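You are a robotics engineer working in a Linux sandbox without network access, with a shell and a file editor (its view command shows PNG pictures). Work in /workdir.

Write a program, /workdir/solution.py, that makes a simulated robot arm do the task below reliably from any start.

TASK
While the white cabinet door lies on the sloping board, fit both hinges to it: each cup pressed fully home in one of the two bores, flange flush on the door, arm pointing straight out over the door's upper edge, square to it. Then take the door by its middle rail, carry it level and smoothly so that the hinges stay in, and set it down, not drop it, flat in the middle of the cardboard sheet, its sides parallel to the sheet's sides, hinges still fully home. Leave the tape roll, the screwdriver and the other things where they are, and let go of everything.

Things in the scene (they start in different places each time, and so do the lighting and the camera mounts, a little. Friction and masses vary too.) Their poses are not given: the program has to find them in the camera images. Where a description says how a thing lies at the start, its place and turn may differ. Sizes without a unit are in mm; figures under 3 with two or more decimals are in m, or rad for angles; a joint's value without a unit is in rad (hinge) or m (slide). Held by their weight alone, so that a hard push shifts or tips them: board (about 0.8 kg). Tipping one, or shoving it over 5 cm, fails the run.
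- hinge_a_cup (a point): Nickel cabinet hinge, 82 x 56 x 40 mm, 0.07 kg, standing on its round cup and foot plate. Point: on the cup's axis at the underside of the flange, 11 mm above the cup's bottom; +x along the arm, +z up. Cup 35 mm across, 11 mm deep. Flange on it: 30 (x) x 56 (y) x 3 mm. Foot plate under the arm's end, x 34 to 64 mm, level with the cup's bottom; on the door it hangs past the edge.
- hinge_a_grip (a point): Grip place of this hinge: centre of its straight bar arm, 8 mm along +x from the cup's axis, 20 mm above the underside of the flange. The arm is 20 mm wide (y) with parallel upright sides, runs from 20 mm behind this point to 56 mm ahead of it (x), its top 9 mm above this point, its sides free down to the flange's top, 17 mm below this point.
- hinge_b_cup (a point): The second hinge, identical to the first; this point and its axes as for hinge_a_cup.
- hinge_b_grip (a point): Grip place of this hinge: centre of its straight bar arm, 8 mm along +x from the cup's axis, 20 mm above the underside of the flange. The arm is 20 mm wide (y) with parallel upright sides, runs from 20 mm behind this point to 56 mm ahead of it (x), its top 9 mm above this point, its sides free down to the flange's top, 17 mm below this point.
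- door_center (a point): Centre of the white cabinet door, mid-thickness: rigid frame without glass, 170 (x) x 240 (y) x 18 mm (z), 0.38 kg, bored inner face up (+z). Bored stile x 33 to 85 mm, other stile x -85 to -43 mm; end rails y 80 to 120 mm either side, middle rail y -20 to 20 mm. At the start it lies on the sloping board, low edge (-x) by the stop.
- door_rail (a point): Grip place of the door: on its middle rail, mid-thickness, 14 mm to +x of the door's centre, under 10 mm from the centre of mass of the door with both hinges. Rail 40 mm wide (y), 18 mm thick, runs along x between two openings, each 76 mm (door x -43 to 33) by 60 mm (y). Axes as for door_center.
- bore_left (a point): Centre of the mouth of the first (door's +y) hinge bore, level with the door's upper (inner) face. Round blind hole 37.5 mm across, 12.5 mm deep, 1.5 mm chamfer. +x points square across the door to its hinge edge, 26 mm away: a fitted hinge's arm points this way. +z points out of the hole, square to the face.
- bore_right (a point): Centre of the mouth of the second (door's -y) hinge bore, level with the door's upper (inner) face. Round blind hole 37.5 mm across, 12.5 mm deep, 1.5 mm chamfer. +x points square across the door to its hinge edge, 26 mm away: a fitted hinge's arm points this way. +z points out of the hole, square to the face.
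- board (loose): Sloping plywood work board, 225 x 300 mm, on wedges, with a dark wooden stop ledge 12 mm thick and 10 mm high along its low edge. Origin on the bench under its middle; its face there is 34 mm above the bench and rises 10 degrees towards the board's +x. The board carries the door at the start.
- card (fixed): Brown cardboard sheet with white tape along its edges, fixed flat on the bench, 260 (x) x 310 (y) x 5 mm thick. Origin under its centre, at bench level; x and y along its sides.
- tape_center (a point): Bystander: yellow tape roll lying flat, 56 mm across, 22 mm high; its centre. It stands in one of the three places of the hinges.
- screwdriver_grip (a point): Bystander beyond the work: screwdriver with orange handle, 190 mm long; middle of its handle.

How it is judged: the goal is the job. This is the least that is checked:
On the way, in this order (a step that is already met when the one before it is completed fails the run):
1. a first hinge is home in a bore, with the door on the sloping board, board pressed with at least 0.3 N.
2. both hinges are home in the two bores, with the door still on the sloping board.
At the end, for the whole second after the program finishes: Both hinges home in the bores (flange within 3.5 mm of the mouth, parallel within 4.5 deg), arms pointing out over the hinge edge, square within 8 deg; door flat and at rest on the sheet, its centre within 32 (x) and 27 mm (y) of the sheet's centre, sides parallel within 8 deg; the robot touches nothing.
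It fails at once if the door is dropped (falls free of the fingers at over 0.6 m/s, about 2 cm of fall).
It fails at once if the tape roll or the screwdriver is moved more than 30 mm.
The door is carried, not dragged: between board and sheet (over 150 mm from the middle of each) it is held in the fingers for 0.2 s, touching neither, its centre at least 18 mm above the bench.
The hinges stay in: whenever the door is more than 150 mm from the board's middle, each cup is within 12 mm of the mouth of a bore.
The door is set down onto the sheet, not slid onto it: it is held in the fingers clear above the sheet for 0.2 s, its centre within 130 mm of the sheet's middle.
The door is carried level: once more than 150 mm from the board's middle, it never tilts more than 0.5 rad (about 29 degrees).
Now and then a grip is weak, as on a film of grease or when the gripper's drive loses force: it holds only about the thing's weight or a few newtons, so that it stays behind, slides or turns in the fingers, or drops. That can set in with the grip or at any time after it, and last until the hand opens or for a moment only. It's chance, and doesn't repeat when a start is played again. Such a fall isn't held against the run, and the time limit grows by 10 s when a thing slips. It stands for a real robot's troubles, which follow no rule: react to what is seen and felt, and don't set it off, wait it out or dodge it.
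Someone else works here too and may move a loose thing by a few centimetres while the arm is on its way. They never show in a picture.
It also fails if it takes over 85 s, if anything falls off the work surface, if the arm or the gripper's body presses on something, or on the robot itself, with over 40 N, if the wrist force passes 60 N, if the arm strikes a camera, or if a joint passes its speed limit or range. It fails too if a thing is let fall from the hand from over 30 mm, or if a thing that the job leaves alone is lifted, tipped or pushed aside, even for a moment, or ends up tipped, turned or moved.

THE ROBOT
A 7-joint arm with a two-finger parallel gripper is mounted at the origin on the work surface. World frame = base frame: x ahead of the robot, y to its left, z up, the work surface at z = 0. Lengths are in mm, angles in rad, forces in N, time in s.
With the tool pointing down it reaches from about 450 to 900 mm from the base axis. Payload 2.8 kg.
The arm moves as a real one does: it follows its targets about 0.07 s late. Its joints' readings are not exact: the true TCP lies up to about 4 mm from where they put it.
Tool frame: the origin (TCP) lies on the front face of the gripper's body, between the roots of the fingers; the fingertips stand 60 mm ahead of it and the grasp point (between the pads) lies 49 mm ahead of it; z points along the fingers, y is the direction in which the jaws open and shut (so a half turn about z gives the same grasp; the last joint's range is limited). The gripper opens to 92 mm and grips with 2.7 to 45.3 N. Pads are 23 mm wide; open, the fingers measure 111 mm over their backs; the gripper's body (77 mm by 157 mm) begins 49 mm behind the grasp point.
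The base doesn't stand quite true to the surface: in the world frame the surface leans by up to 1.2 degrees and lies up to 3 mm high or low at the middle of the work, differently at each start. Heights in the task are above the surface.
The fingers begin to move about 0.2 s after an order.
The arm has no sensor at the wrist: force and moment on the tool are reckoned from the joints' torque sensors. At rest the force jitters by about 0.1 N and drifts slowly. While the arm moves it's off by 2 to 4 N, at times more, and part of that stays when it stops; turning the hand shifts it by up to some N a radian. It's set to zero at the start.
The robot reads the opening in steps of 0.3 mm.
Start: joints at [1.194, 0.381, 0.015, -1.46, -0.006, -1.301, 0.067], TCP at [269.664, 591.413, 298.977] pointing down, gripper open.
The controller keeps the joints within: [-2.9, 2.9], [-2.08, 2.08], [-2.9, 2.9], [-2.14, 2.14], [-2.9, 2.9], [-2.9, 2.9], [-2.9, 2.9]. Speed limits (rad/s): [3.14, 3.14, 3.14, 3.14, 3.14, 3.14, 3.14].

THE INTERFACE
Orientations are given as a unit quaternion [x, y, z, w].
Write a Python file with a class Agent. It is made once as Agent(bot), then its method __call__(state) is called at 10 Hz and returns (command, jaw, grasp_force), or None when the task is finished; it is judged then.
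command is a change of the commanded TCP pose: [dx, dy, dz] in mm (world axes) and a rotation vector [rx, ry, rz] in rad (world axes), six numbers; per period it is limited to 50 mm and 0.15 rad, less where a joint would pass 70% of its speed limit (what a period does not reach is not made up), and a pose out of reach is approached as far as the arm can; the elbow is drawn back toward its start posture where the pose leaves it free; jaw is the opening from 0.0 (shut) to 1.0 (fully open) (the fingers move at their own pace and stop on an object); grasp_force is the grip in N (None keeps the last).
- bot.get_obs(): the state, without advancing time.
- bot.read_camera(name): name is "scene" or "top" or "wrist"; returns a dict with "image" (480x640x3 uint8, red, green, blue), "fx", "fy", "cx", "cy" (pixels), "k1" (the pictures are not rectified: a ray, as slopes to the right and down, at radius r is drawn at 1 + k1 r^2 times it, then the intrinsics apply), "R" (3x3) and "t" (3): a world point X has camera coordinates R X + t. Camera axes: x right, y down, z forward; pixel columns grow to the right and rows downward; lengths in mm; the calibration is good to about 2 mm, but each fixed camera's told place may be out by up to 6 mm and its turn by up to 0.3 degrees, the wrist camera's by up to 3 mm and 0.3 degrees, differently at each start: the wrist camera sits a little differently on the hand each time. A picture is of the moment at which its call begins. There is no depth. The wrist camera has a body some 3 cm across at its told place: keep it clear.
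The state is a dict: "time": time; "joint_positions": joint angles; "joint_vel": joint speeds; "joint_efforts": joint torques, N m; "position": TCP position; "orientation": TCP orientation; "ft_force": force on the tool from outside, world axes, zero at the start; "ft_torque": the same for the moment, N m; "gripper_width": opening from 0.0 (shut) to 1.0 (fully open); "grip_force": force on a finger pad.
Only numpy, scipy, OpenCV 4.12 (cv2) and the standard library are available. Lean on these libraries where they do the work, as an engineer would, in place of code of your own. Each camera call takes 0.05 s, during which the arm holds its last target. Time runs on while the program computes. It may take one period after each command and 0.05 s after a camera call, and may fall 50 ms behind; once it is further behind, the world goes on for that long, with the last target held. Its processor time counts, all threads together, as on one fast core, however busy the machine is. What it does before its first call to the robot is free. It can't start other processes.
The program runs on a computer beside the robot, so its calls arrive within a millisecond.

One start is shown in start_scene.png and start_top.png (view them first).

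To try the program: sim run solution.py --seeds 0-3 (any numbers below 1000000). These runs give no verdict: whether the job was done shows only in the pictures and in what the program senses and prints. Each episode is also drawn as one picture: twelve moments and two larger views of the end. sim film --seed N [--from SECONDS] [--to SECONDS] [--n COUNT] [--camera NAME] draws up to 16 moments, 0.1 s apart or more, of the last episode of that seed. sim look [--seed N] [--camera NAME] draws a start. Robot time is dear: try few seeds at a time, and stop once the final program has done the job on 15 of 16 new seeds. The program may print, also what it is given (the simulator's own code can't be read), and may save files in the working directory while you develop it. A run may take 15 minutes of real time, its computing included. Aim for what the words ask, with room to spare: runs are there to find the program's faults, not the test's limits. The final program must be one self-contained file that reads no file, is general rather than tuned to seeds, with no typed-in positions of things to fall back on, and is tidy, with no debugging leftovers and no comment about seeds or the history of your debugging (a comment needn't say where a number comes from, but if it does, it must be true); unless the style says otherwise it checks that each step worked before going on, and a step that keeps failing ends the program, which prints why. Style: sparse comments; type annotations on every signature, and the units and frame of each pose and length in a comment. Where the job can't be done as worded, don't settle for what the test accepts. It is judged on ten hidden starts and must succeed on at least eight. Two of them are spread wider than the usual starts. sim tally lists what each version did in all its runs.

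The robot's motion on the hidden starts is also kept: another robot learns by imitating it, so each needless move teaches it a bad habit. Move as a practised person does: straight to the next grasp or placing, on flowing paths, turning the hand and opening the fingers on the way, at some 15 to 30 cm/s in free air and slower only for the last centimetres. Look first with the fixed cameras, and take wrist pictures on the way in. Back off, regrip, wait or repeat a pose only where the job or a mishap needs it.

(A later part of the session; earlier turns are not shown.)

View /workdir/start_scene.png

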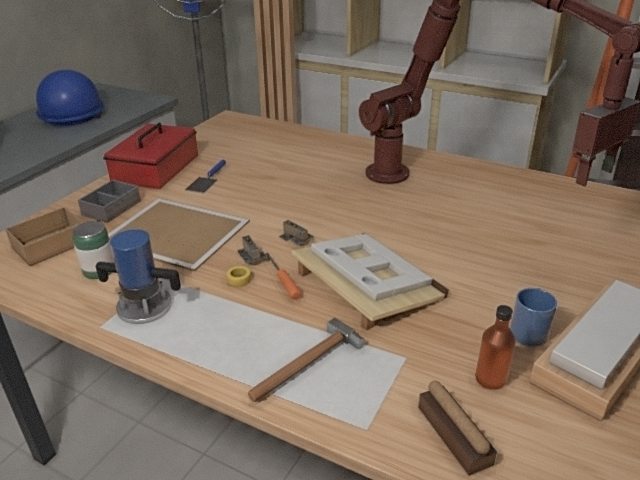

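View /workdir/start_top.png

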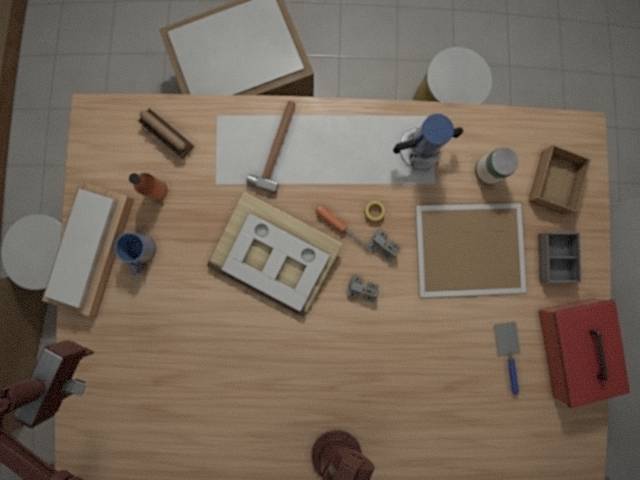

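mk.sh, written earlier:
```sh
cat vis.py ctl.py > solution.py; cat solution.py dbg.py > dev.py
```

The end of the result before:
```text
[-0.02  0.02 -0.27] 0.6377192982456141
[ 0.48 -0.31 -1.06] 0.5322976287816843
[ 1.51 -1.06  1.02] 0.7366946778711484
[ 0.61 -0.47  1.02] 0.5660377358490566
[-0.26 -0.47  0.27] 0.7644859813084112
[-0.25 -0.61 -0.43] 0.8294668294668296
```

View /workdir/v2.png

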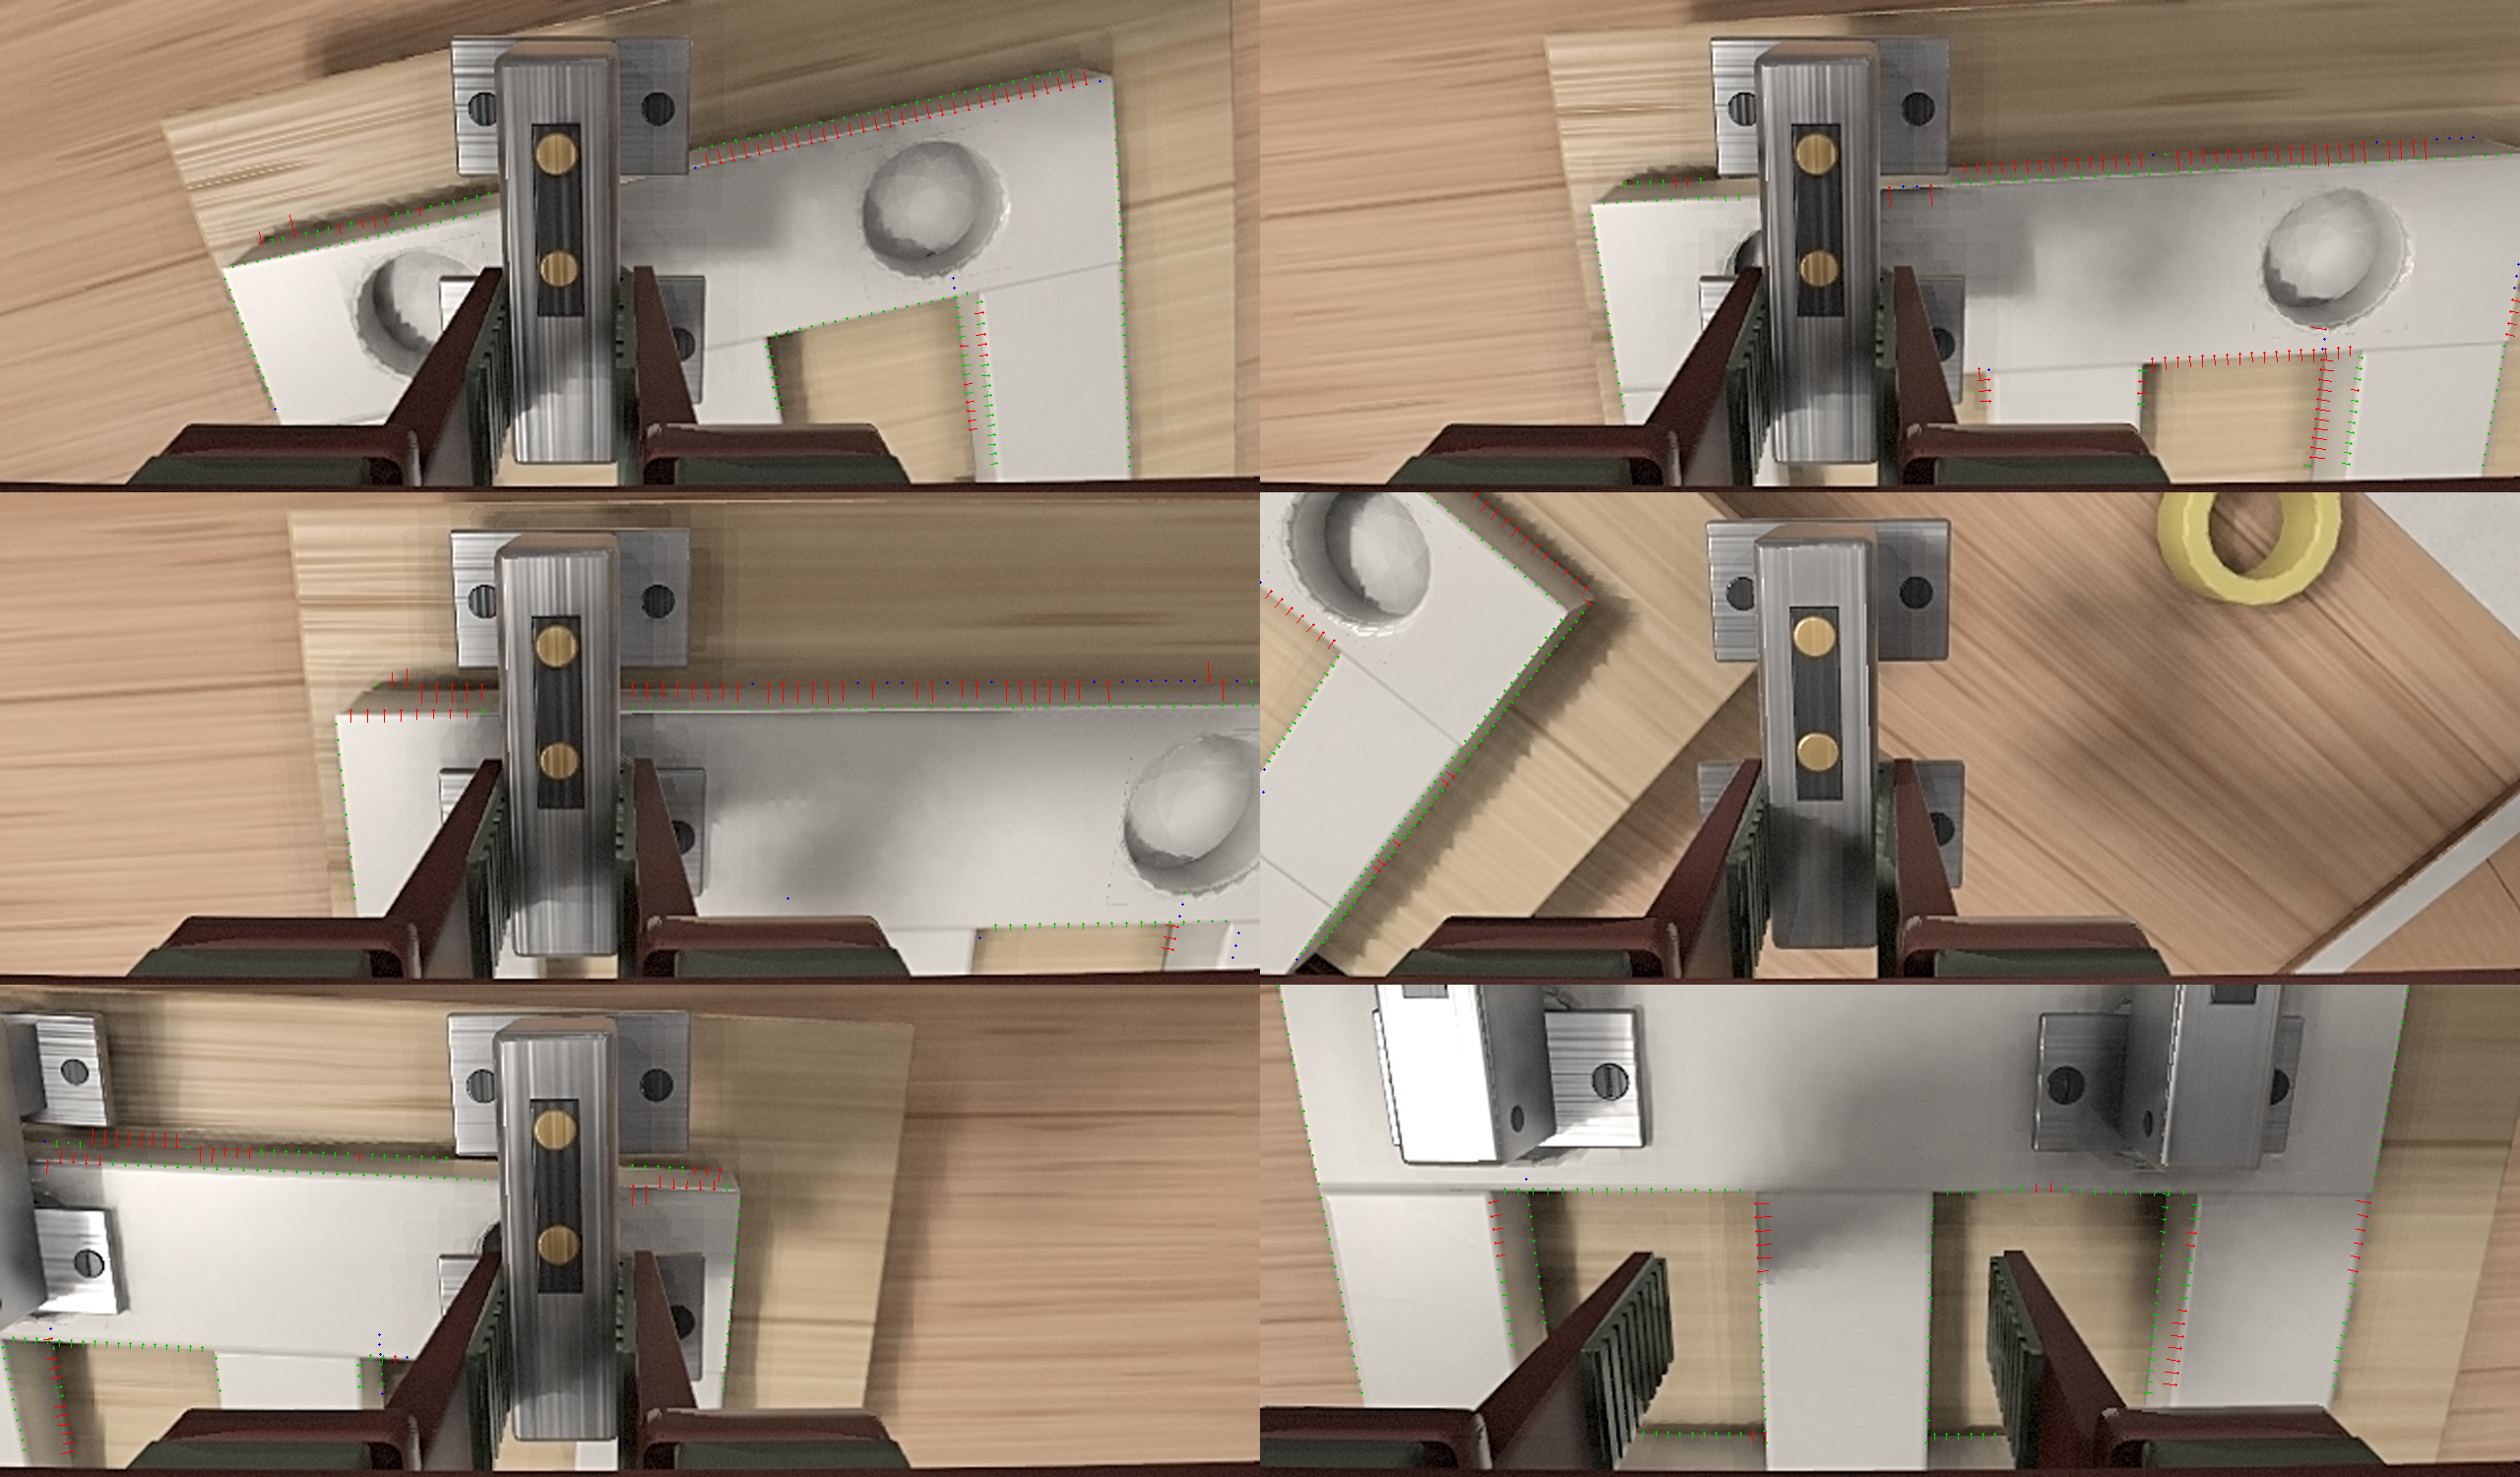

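```bash
cd /workdir; python3 - <<'E'
def rep(s,a,b):
    assert a in s,a
    return s.replace(a,b)
s=open('vis.py').read()
s=rep(s,"    wall: float = 0.0","    bevel: float = 0.0  # mm, how far the light can shift an edge\n    wall: float = 0.0")
s=rep(s,"170, wall=17.5","170, bevel=0.5, wall=17.5")
s=rep(s,'''        trust = edges[:, 12] * np.clip((contrast - 0.02) / 0.08, 0, 1)
''','''        play = model.bevel * view.focal[0] / p[:, 2]
        trust = edges[:, 12] * np.clip((contrast - 0.02) / 0.08, 0, 1) / (1 + play ** 2)
''')
s=rep(s,"/ (width * reach))","/ (width * reach + 1.5 * play))").replace("(np.abs(offset - jacobian @ step) < 1.2)","(np.abs(offset - jacobian @ step) < 1.2 + play)")
s=rep(s,"top[:, :3] -= 0.4 * top[:, 6:9]","top[:, :3] -= 0.4 * top[:, 6:9] + (0, 0, 0.3)")
s=rep(s,"DOOR_HULLS = [box((-86, -121, -9), (86, 121, 10))]  # mm, door frame\n","")
s=s.replace("-116, 116, -141, 141","-114, 114, -139, 139")
open('vis.py','w').write(s)
s=open('ctl.py').read()
s=rep(s,"    end_speed: float = 25.0  # mm/s\n","    end_speed: float = 25.0  # mm/s\n    look_speed: float = np.inf  # mm/s, sideways: no picture above it, since each halts the arm briefly\n")
s=rep(s,'''            elif left > -0.15 and t > 0.7 * path.clear and self.time - looked > (0.19 if left < 0.6 else 0.49):
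''','''            elif (left > -0.15 and t > 0.7 * path.clear and self.time - looked > (0.19 if left < 0.6 else 0.49)
                  and np.linalg.norm((self.target - self.trail[-2][1])[:2]) < route.look_speed * PERIOD):
''')
s=rep(s,'''self.trail = [(state["time"], self.target)]''','''self.trail = [(self.time - PERIOD, self.target), (self.time, self.target)]''')
s=rep(s," if len(self.trail) > 1 else np.zeros(6)","")
s=rep(s,"if behind > 0.03 or self.time - seen > 0.6:","if behind > 0.03 or route.look_speed == np.inf and self.time - seen > 0.6:")
s=rep(s,'''(5, 3, 2) if known.count else (12, 6, 3, 2))
        if fit.support < GOOD_FIT:
            loose = spread((5, 5, 2.5), (0.8, 0.8, 3))''','''(6, 4, 3) if known.count else (12, 6, 3, 3))
        if fit.support < GOOD_FIT:
            loose = spread((5, 5, 2), (0.7, 0.7, 3))''')
s=rep(s,'''(12, 7, 4, 2, 2))
                if again.support > fit.support + 0.1 and again.count >= 70:
                    fit = again
''','''(12, 7, 4, 3))
                if again.support > fit.support + 0.1 and again.count >= 70:
                    fit = again
                if fit.support > GOOD_FIT:
                    break
''')
a=s.index("    def see_card(");b=s.index("    def loaded_door")
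s=s[:a]+'''    def correct_card(self) -> None:
        """Shift the sheet by what the wrist camera found the top camera to be out by."""
        if len(self.top_errors) == 3:
            self.card.pose[:2, 3] += np.median(self.top_errors, 0)[:2]
            self.card.pose[2, 3] += np.mean(self.top_errors[1:], 0)[2]
            self.top_errors.clear()

'''+s[b:]
s=rep(s,"        self.bench_known = False\n","        self.bench_known = False\n        self.top_errors: list[Array] = []  # mm, world frame: first wrist sightings less the top camera's\n")
open('ctl.py','w').write(s)
E
grep -n "" ctl.py | sed -n 255,420p
```

```text
255:
256:# ---------------------------------------------------------------- the scene
257:
258:DOOR_ON_BENCH = pose((-17, 0, 40.2), (0, -SLOPE, 0))  # mm, board frame
259:DOOR_ON_CARD = pose((0, 0, 5 + FACE_Z))  # mm, card frame
260:BORES = [pose((BORE_X, y, FACE_Z)) for y in (BORE_Y, -BORE_Y)]  # mm, door frame
261:IN_HAND = spread((2, 0.5, 2), (0.5, 3, 0.5))
262:GOOD_FIT, FAIR_FIT = 0.72, 0.55
263:
264:
265:def best(*fits: Estimate) -> Estimate:
266:    return max(fits, key=lambda fit: fit.support)
267:
268:
269:class Scene:
270:    """What the cameras tell of the door, the hinges and the sheet. Poses in mm, world frame."""
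271:
272:    def __init__(self, bot: Any) -> None:
273:        self.bot = bot
274:        self.bench = np.eye(4)  # some frame on the work surface
275:        self.bench_known = False
276:        self.top_errors: list[Array] = []  # mm, world frame: first wrist sightings less the top camera's
277:        self.survey(View(bot.read_camera("top")))
278:        self.calibrate()
279:
280:    def survey(self, top: View) -> None:
281:        score, door = search(top, DOOR, pose((560, 150, 42)), (300, 420), np.radians(np.arange(-78, 79, 6)), 8)[0]
282:        if score < 0.2:
283:            raise Mishap("the door is not in the top picture")
284:        rough = Estimate(door @ pose(rotvec=(0, -SLOPE, 0)), spread((8, 8, 1), (0.3, 0.3, 5)))
285:        self.door = Estimate(refine(top, DOOR, rough, (4, 2, 2)).pose, spread((8, 8, 5), (0.8, 0.8, 2)))
286:
287:        score, card = search(top, CARD, pose((560, -150, 0)), (300, 420), np.radians(np.arange(-60, 61, 3)), 6)[0]
288:        if score < 0.15:
289:            raise Mishap("the cardboard sheet is not in the top picture")
290:        rough = Estimate(card, spread((6, 6, 1), (0.2, 0.2, 3)))
291:        self.card = Estimate(refine(top, CARD, rough, (3, 2, 2)).pose, spread((6, 6, 2), (0.4, 0.4, 0.7)))
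292:
293:        between = pose((580, (door[1, 3] + card[1, 3]) / 2, 11))
294:        self.hinges: list[Estimate] = []
295:        for score, frame in search_hinges(top, between, (260, abs(door[1, 3] - card[1, 3]) / 2), 20):
296:            middle = hinge_middle(frame)
297:            on_board = (np.abs(apply(inv(door), middle)[:2]) < (100, 135)).all()
298:            taken = any(np.linalg.norm(middle - hinge_middle(hinge.pose)) < 45 for hinge in self.hinges)
299:            if score > 0.8 and not on_board and not taken and len(self.hinges) < 2:
300:                self.hinges.append(Estimate(frame, spread((8, 8, 4), (0.7, 0.7, 5))))
301:        if len(self.hinges) < 2:
302:            raise Mishap("two hinges are not in the top picture")
303:        # The nearer hinge goes first, into the bore that the second need not be carried over.
304:        self.hinges.sort(key=lambda hinge: np.linalg.norm(hinge.pose[:2, 3] - door[:2, 3]))
305:        self.bores = sorted(BORES, key=lambda bore: -np.linalg.norm((door @ bore - self.hinges[1].pose)[:2, 3]))
306:
307:    def calibrate(self) -> None:
308:        """Find how the wrist camera truly sits on the hand, from the open fingers in its picture."""
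309:        tool = tool_pose(self.bot.get_obs())
310:        self.shot = self.bot.read_camera("wrist")
311:        view = View(self.shot)
312:        prior = Estimate(tool, spread((2, 2, 2), (0.05, 0.05, 0.1)))
313:        fit = best(*(refine(view, FINGERS, prior, (10, 6, 3, 2), tool @ pose((x, 0, 0))) for x in (-2, 0, 2)))
314:        self.camera_in_hand = TOOL_IN_HAND @ inv(fit.pose if fit.support > 0.45 else tool) @ view.camera
315:        self.mount_error = inv(TOOL_IN_HAND @ inv(tool) @ view.camera) @ self.camera_in_hand  # camera frame
316:
317:    def in_view(self, arm: Arm, model: Model, frame: Array) -> int:
318:        """How many edge samples a wrist picture would show now."""
319:        view = View(self.shot, arm.hand @ self.camera_in_hand)
320:        view.hide(arm.hand @ TOOL_IN_HAND, hand_hulls(arm.width))
321:        return len(in_sight(view, model, frame))
322:
323:    def picture(self, arm: Arm) -> tuple[View, Array]:
324:        """A wrist picture with the gripper masked, and the hand's pose at its moment."""
325:        shot = self.bot.read_camera("wrist")
326:        view = View(shot, View(shot).camera @ self.mount_error)
327:        hand = view.camera @ inv(self.camera_in_hand)
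328:        view.hide(hand @ TOOL_IN_HAND, hand_hulls(arm.width))
329:        return view, hand
330:
331:    def is_home(self, index: int) -> bool:
332:        off = twist(inv(self.door.pose @ self.bores[index]) @ self.hinges[index].pose)
333:        return bool(np.linalg.norm(off[:2]) < 4 and -5 < off[2] < 2.8
334:                    and np.linalg.norm(off[3:5]) < np.radians(3.5) and abs(off[5]) < np.radians(5.5))
335:
336:    def is_placed(self) -> bool:
337:        off = twist(inv(self.card.pose @ DOOR_ON_CARD) @ self.door.pose)
338:        return bool(np.linalg.norm(off[:2]) < 18 and np.linalg.norm(off[3:]) < np.radians(5))
339:
340:    def move_door(self, door: Estimate) -> None:
341:        """Take a new pose of the door; the hinges that sit in it go along."""
342:        for index, hinge in enumerate(self.hinges):
343:            if self.is_home(index):
344:                hinge.pose = door.pose @ inv(self.door.pose) @ hinge.pose
345:        self.door = door
346:
347:    def flat(self, frame: Array, height: float) -> Array:
348:        """The pose laid flat at a height (mm) above the work surface."""
349:        local = inv(self.bench) @ frame
350:        return self.bench @ pose((local[0, 3], local[1, 3], height), (0, 0, heading(local)))
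351:
352:    def masked(self, view: View, door: Array, held: int | None = None) -> View:
353:        """The view without the hinges, for a door that may have moved to that pose."""
354:        view = copy(view)
355:        view.hidden = view.hidden.copy()
356:        for index, hinge in enumerate(self.hinges):
357:            rides = index != held and self.is_home(index)
358:            view.hide(door @ inv(self.door.pose) @ hinge.pose if rides else hinge.pose, HINGE_HULLS)
359:        return view
360:
361:    def see_door(self, view: View, held: int | None = None) -> bool:
362:        """Update the resting door; search afresh if it is not where it was."""
363:        known = self.door
364:        clear = self.masked(view, known.pose, held)
365:        edges = in_sight(clear, DOOR, known.pose)
366:        if len(edges) < 70 or (np.abs(edges[:, 3]) > 0.7).sum() < 8:
367:            return False
368:        prior = Estimate(known.pose, known.cov + spread((0.7, 0.7, 0.5), (0.08, 0.08, 0.12)))
369:        fit = refine(clear, DOOR, prior, (6, 4, 3) if known.count else (12, 6, 3, 3))
370:        if fit.support < GOOD_FIT:
371:            loose = spread((5, 5, 2), (0.7, 0.7, 3))
372:            for _, frame in search(clear, DOOR, known.pose, (64, 64), np.radians(np.arange(-20, 21, 4)), 4, 3):
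373:                again = refine(self.masked(view, frame, held), DOOR, Estimate(frame, loose), (12, 7, 4, 3))
374:                if again.support > fit.support + 0.1 and again.count >= 70:
375:                    fit = again
376:                if fit.support > GOOD_FIT:
377:                    break
378:        if fit.support < FAIR_FIT:
379:            return False
380:        self.move_door(fit)
381:        return True
382:
383:    def see_bench(self, view: View) -> None:
384:        """The door on its board tells the height and lean of the work surface."""
385:        if self.see_door(view):
386:            self.bench, self.bench_known = self.door.pose @ inv(DOOR_ON_BENCH), True
387:            for thing, height in ((self.card, 0), *((hinge, 11) for hinge in self.hinges)):
388:                if thing.count == 0:
389:                    thing.pose = self.flat(thing.pose, height)
390:
391:    def find_hinge(self, view: View, index: int, plane: Array, span: float, cov: Array) -> Estimate:
392:        """Search within span (mm) on a plane for a hinge that is not the other one."""
393:        fit = Estimate(self.hinges[index].pose, cov)
394:        for _, frame in search_hinges(view, plane, (span, span), 4):
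395:            own, other = (np.linalg.norm(hinge_middle(frame) - hinge_middle(self.hinges[i].pose)) for i in (index, 1 - index))
396:            if other > min(own, 40) and fit.support < GOOD_FIT:
397:                again = refine(view, HINGE, Estimate(frame, cov), (6, 4, 2, 2))
398:                fit = best(fit, again) if again.count >= 90 else fit
399:        return fit
400:
401:    def see_hinge(self, view: View, index: int) -> bool:
402:        """Update a resting hinge; search afresh if it is not where it was."""
403:        known = self.hinges[index]
404:        if len(in_sight(view, HINGE, known.pose)) < 100:
405:            return False
406:        fit = Estimate(known.pose, known.cov)
407:        if known.count:
408:            fit = refine(view, HINGE, Estimate(known.pose, known.cov + spread((0.8, 0.8, 0.8), (0.2, 0.2, 0.4))), (6, 3, 2))
409:        if fit.support < GOOD_FIT:
410:            fit = best(fit, self.find_hinge(view, index, known.pose @ pose((25, 0, 0)), 80, spread((3, 3, 3), (1, 1, 3))))
411:        if fit.support < FAIR_FIT:
412:            return False
413:        self.hinges[index] = fit
414:        return True
415:
416:    def correct_card(self) -> None:
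417:        """Shift the sheet by what the wrist camera found the top camera to be out by."""
418:        if len(self.top_errors) == 3:
419:            self.card.pose[:2, 3] += np.median(self.top_errors, 0)[:2]
420:            self.card.pose[2, 3] += np.mean(self.top_errors[1:], 0)[2]
```

```bash
cd /workdir; python3 - <<'E'
def rep(s,a,b):
    assert a in s,a
    return s.replace(a,b)
s=open('ctl.py').read()
a=s.index("    def see_bench(");b=s.index("    def find_hinge")
s=s[:a]+'''    def learn_bench(self) -> None:
        """The door on its board tells the height and lean of the work surface."""
        self.bench, self.bench_known = self.door.pose @ inv(DOOR_ON_BENCH), True
        for hinge in self.hinges:
            if hinge.count == 0:
                hinge.pose = self.flat(hinge.pose, 11)

'''+s[b:]
s=rep(s,'''            return False
        self.move_door(fit)
        return True

    def learn_bench''','''            return False
        if known.count == 0:
            self.top_errors.append((fit.pose - known.pose)[:2, 3])
        self.move_door(fit)
        if not self.bench_known and fit.count > WHOLE_DOOR:
            self.learn_bench()
        return True

    def learn_bench''')
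s=rep(s,'''            return False
        self.hinges[index] = fit
        return True

    def correct_card''','''            return False
        if known.count == 0:
            self.top_errors.append((fit.pose - known.pose)[:2, 3])
            self.bench[2, 3] += 0.7 * ((inv(self.bench) @ fit.pose)[2, 3] - 11)
        self.hinges[index] = fit
        return True

    def correct_card''')
a=s.index("    def correct_card(");b=s.index("    def loaded_door")
s=s[:a]+'''    def door_goal(self) -> Array:
        """The door's place on the sheet, less what the top camera was out by for the other things."""
        error = np.median(self.top_errors[:3], 0)
        return self.flat(pose((*error, 0)) @ self.card, CARD_THICKNESS + FACE_Z)

'''+s[b:]
s=rep(s,"DOOR_ON_CARD = pose((0, 0, 5 + FACE_Z))  # mm, card frame\n","CARD_THICKNESS = 5.0  # mm\n")
s=rep(s,"GOOD_FIT, FAIR_FIT = 0.72, 0.55\n","GOOD_FIT, FAIR_FIT = 0.72, 0.55\nWHOLE_DOOR = 240  # edge samples in sight for a sure fit of the door's lean\n")
s=rep(s,"self.card = Estimate(refine(top, CARD, rough, (3, 2, 2)).pose, spread((6, 6, 2), (0.4, 0.4, 0.7)))","self.card = refine(top, CARD, rough, (3, 2, 2)).pose")
s=rep(s,"inv(self.card.pose @ DOOR_ON_CARD)","inv(self.door_goal())")
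s=rep(s,"scene.card.pose @ DOOR_ON_CARD @ pose((0, 0, 3))","scene.door_goal() @ pose((0, 0, 3))")
s=rep(s,"scene.door.pose) > 280","scene.door.pose) > WHOLE_DOOR + 40").replace("scene.see_bench(view)","scene.see_door(view)").replace("            scene.see_card(view)\n","")
s=rep(s,"speed=220, accel=400, end_speed=10)","speed=220, accel=400, end_speed=10, look_speed=50)")
s=rep(s,"RAIL_GRIP = pose((17, 0, 5))  # mm, door frame; keeps the fingertips off the board","RAIL_GRIP = pose((18, 0, 5))  # mm, door frame: near the centre of mass, fingertips off the board")
s=rep(s,'''        for pitch in np.radians((0, 7, -7, 15, -15, 24, 34)):
            if fit.support > GOOD_FIT:
                break
            for drop in (0, -5, -10, -15):
                frame = hand @ pose((0, 0, drop), (0, pitch, 0)) @ known.pose
                again = refine(view, model, Estimate(frame, 4 * IN_HAND), (12, 6, 3, 2))
                if again.support > fit.support + 0.05:
                    fit = again
''','''        for frame in [self.origin, *(hand @ slip @ known.pose for slip in SLIPS)]:
            if fit.support > GOOD_FIT - 0.05:
                break
            again = refine(view, model, Estimate(frame, 4 * IN_HAND), (12, 6, 3, 2))
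            if again.support > fit.support + 0.05:
                fit = again
''')
s=rep(s,"GOOD_FIT, FAIR_FIT =","SLIPS = [pose((0, 0, drop), (0, pitch, 0))  # mm, hand frame\n         for pitch in np.radians((0, 8, -8, 17, -17, 27)) for drop in (0, -6, -12)]\nGOOD_FIT, FAIR_FIT =")
s=rep(s,'''            if arm.width > held.width - 6:
                yield from self.put_back(held, index is None)
                last = held.origin
            thing = Estimate(last, spread((4, 4, 3), (1.5, 1.5, 4)))
''','''            if np.linalg.norm((last - held.origin)[:3, 3]) < 3:
                last = held.origin
            elif arm.width > held.width - 6:
                yield from self.put_back(held, index is None)
                last = held.origin
            elif np.linalg.norm((last - held.origin)[:2, 3]) < 15:
                last = held.origin
            thing = Estimate(last, spread((2, 2, 2), (1, 1, 2)), count=held.fit.count + 1)
''')
s=rep(s,'''        yield from arm.back_off(35)
''','''        low = scene.door.pose @ RAIL_GRIP if index is None else scene.hinges[index].pose @ HINGE_GRIP
        yield from arm.back_off(max(low[2, 3] + 35 - arm.target[2], 0))
''')
s=rep(s,'''        last = scene.door.pose if index is None else scene.hinges[index].pose
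        for height''','''        last = scene.door.pose if index is None else scene.hinges[index].pose
        if index is not None and scene.see_hinge(scene.picture(arm)[0], index):
            return
        for height''')
s=rep(s,"(115 if over_other else 85)","(115 if over_other else 80)")
open('ctl.py','w').write(s)
s=open('dbg.py').read()
s=rep(s,"f(inv(sc.card.pose @ DOOR_ON_CARD) @ sc.door.pose), 'cardfit', round(sc.card.support, 2))","f(inv(sc.door_goal()) @ sc.door.pose), 'toperr', *np.round(sc.top_errors))")
s=s.replace("_m(Scene, 'see_card'","#")
open('dbg.py','w').write(s)
E
sh mk.sh; sim run dev.py --seeds 4-9
```

```text
seed 4: ran (23.85 s, 0.4 s of it while the program computed)
  peaks (forces smoothed over 0.04 s; joint_speed as a share of its limit): {'wrist_N': 7.92, 'joint_speed': 0.58}
  printed:
    Done: both hinges are home and the door lies on the sheet.
    tag 661_5871 maxcpu 0.126 door [-1.4  1.8 -1.5][0.5 0.3 0. ] toperr [ 1. -4.] [-0. -1.] [ 1. -2.]
    hinges [-0.9 -0.5  0.1][ 0.3  0.3 -0.2] [-0.9 -0.3  0.2][-0.3  0.2 -0. ] seats [-1.1 -0.8  0.3] [-0.4 -0.2  0.8]
seed 5: ran (28.14 s, 0.84 s of it while the program computed)
  peaks (forces smoothed over 0.04 s; joint_speed as a share of its limit): {'wrist_N': 12.13, 'joint_speed': 0.58}
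  printed:
    Mishap at 17.5 s: the door slips in the fingers.
    Done: both hinges are home and the door lies on the sheet.
    tag 649_5704 maxcpu 0.161 door [-0.  -0.3  3.8][ 0.1  0.2 -0. ] toperr [-4. -4.] [-2. -3.] [-2. -5.]
    hinges [-1.1 -0.2 -0.1][ 0.2  0.3 -0.1] [-1.1 -0.2 -0.3][-0.3  0.3 -0.5] seats [ 0.5 -0.7  0.4] [ 0.7  0.7 -0.2]
seed 6: ran (24.05 s, 0.5 s of it while the program computed)
  peaks (forces smoothed over 0.04 s; joint_speed as a share of its limit): {'wrist_N': 8.77, 'joint_speed': 0.59}
  printed:
    Done: both hinges are home and the door lies on the sheet.
    tag 426_5864 maxcpu 0.159 door [-0.6  0.3 -2.2][ 0.9  0.7 -0.2] toperr [ 1. -1.] [-3.  1.] [-2.  0.]
    hinges [-1.   0.5  0. ][0.3 0.1 0.2] [-1.  -0.4  0.1][-0.3 -0.1  0.6] seats [0.3 0.1 0.3] [-0.2 -0.1  0.3]
seed 7: ran (36.05 s, 0.55 s of it while the program computed)
  peaks (forces smoothed over 0.04 s; joint_speed as a share of its limit): {'wrist_N': 26.93, 'joint_speed': 0.68}
  printed:
    Mishap at 16.8 s: the cup does not go home.
    Done: both hinges are home and the door lies on the sheet.
    tag 597_5798 maxcpu 0.169 door [-1.4  0.4 -0.1][ 0.1  0.1 -0.2] toperr [ 1. -1.] [-3. -0.] [-1.  0.]
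    hinges [-1.1 -0.3  0. ][ 0.4  0.2 -0.5] [-1.1 -0.2  0.3][-0.3  0.2  0. ] seats [ 0.2 -0.   0.8] [0.9 0.8 0.6]
seed 8: ran (27.17 s, 1.02 s of it while the program computed)
  peaks (forces smoothed over 0.04 s; joint_speed as a share of its limit): {'wrist_N': 7.6, 'joint_speed': 0.54}; upsets: ['hinge_a was moved 16 mm at 11.4 s']
  printed:
    Done: both hinges are home and the door lies on the sheet.
    tag 312_5802 maxcpu 0.395 door [-0.1  0.8 -3.8][ 0.5 -0.1  0.2] toperr [-2. -3.] [-5.  1.] [ 6. 15.]
    hinges [-1.   0.1  0.5][ 0.5 -0.1 -0.7] [-1.  -0.3 -0.4][ 0.2 -0.1  0.7] seats [-0.6  0.2 -2.1] [-0.2 -0.4 -0.7]
seed 9: ran (25.27 s, 0.78 s of it while the program computed)
  peaks (forces smoothed over 0.04 s; joint_speed as a share of its limit): {'wrist_N': 20.88, 'joint_speed': 0.75}; upsets: ['hinge_a was moved 22 mm at 3.1 s']
  printed:
    Done: both hinges are home and the door lies on the sheet.
    tag 759_5887 maxcpu 0.258 door [-0.3  0.6 -0.6][-0.   0.6  0.2] toperr [-8. -7.] [-9. -8.] [-29. -17.]
    hinges [-1.1 -0.5 -0.4][0.3 0.3 0.2] [-1.1 -0.4 -0. ][-0.2  0.3 -1.2] seats [-0.1 -0.6  0.5] [ 0.2 -0.4 -0.6]
seed 4 drawn, picture: /workdir/pics/film_31_4.png
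seed 5 drawn, picture: /workdir/pics/film_31_5.png
seed 6 drawn, picture: /workdir/pics/film_31_6.png
seed 7 drawn, picture: /workdir/pics/film_31_7.png
seed 8 drawn, picture: /workdir/pics/film_31_8.png
seed 9 drawn, picture: /workdir/pics/film_31_9.png
6 run
```

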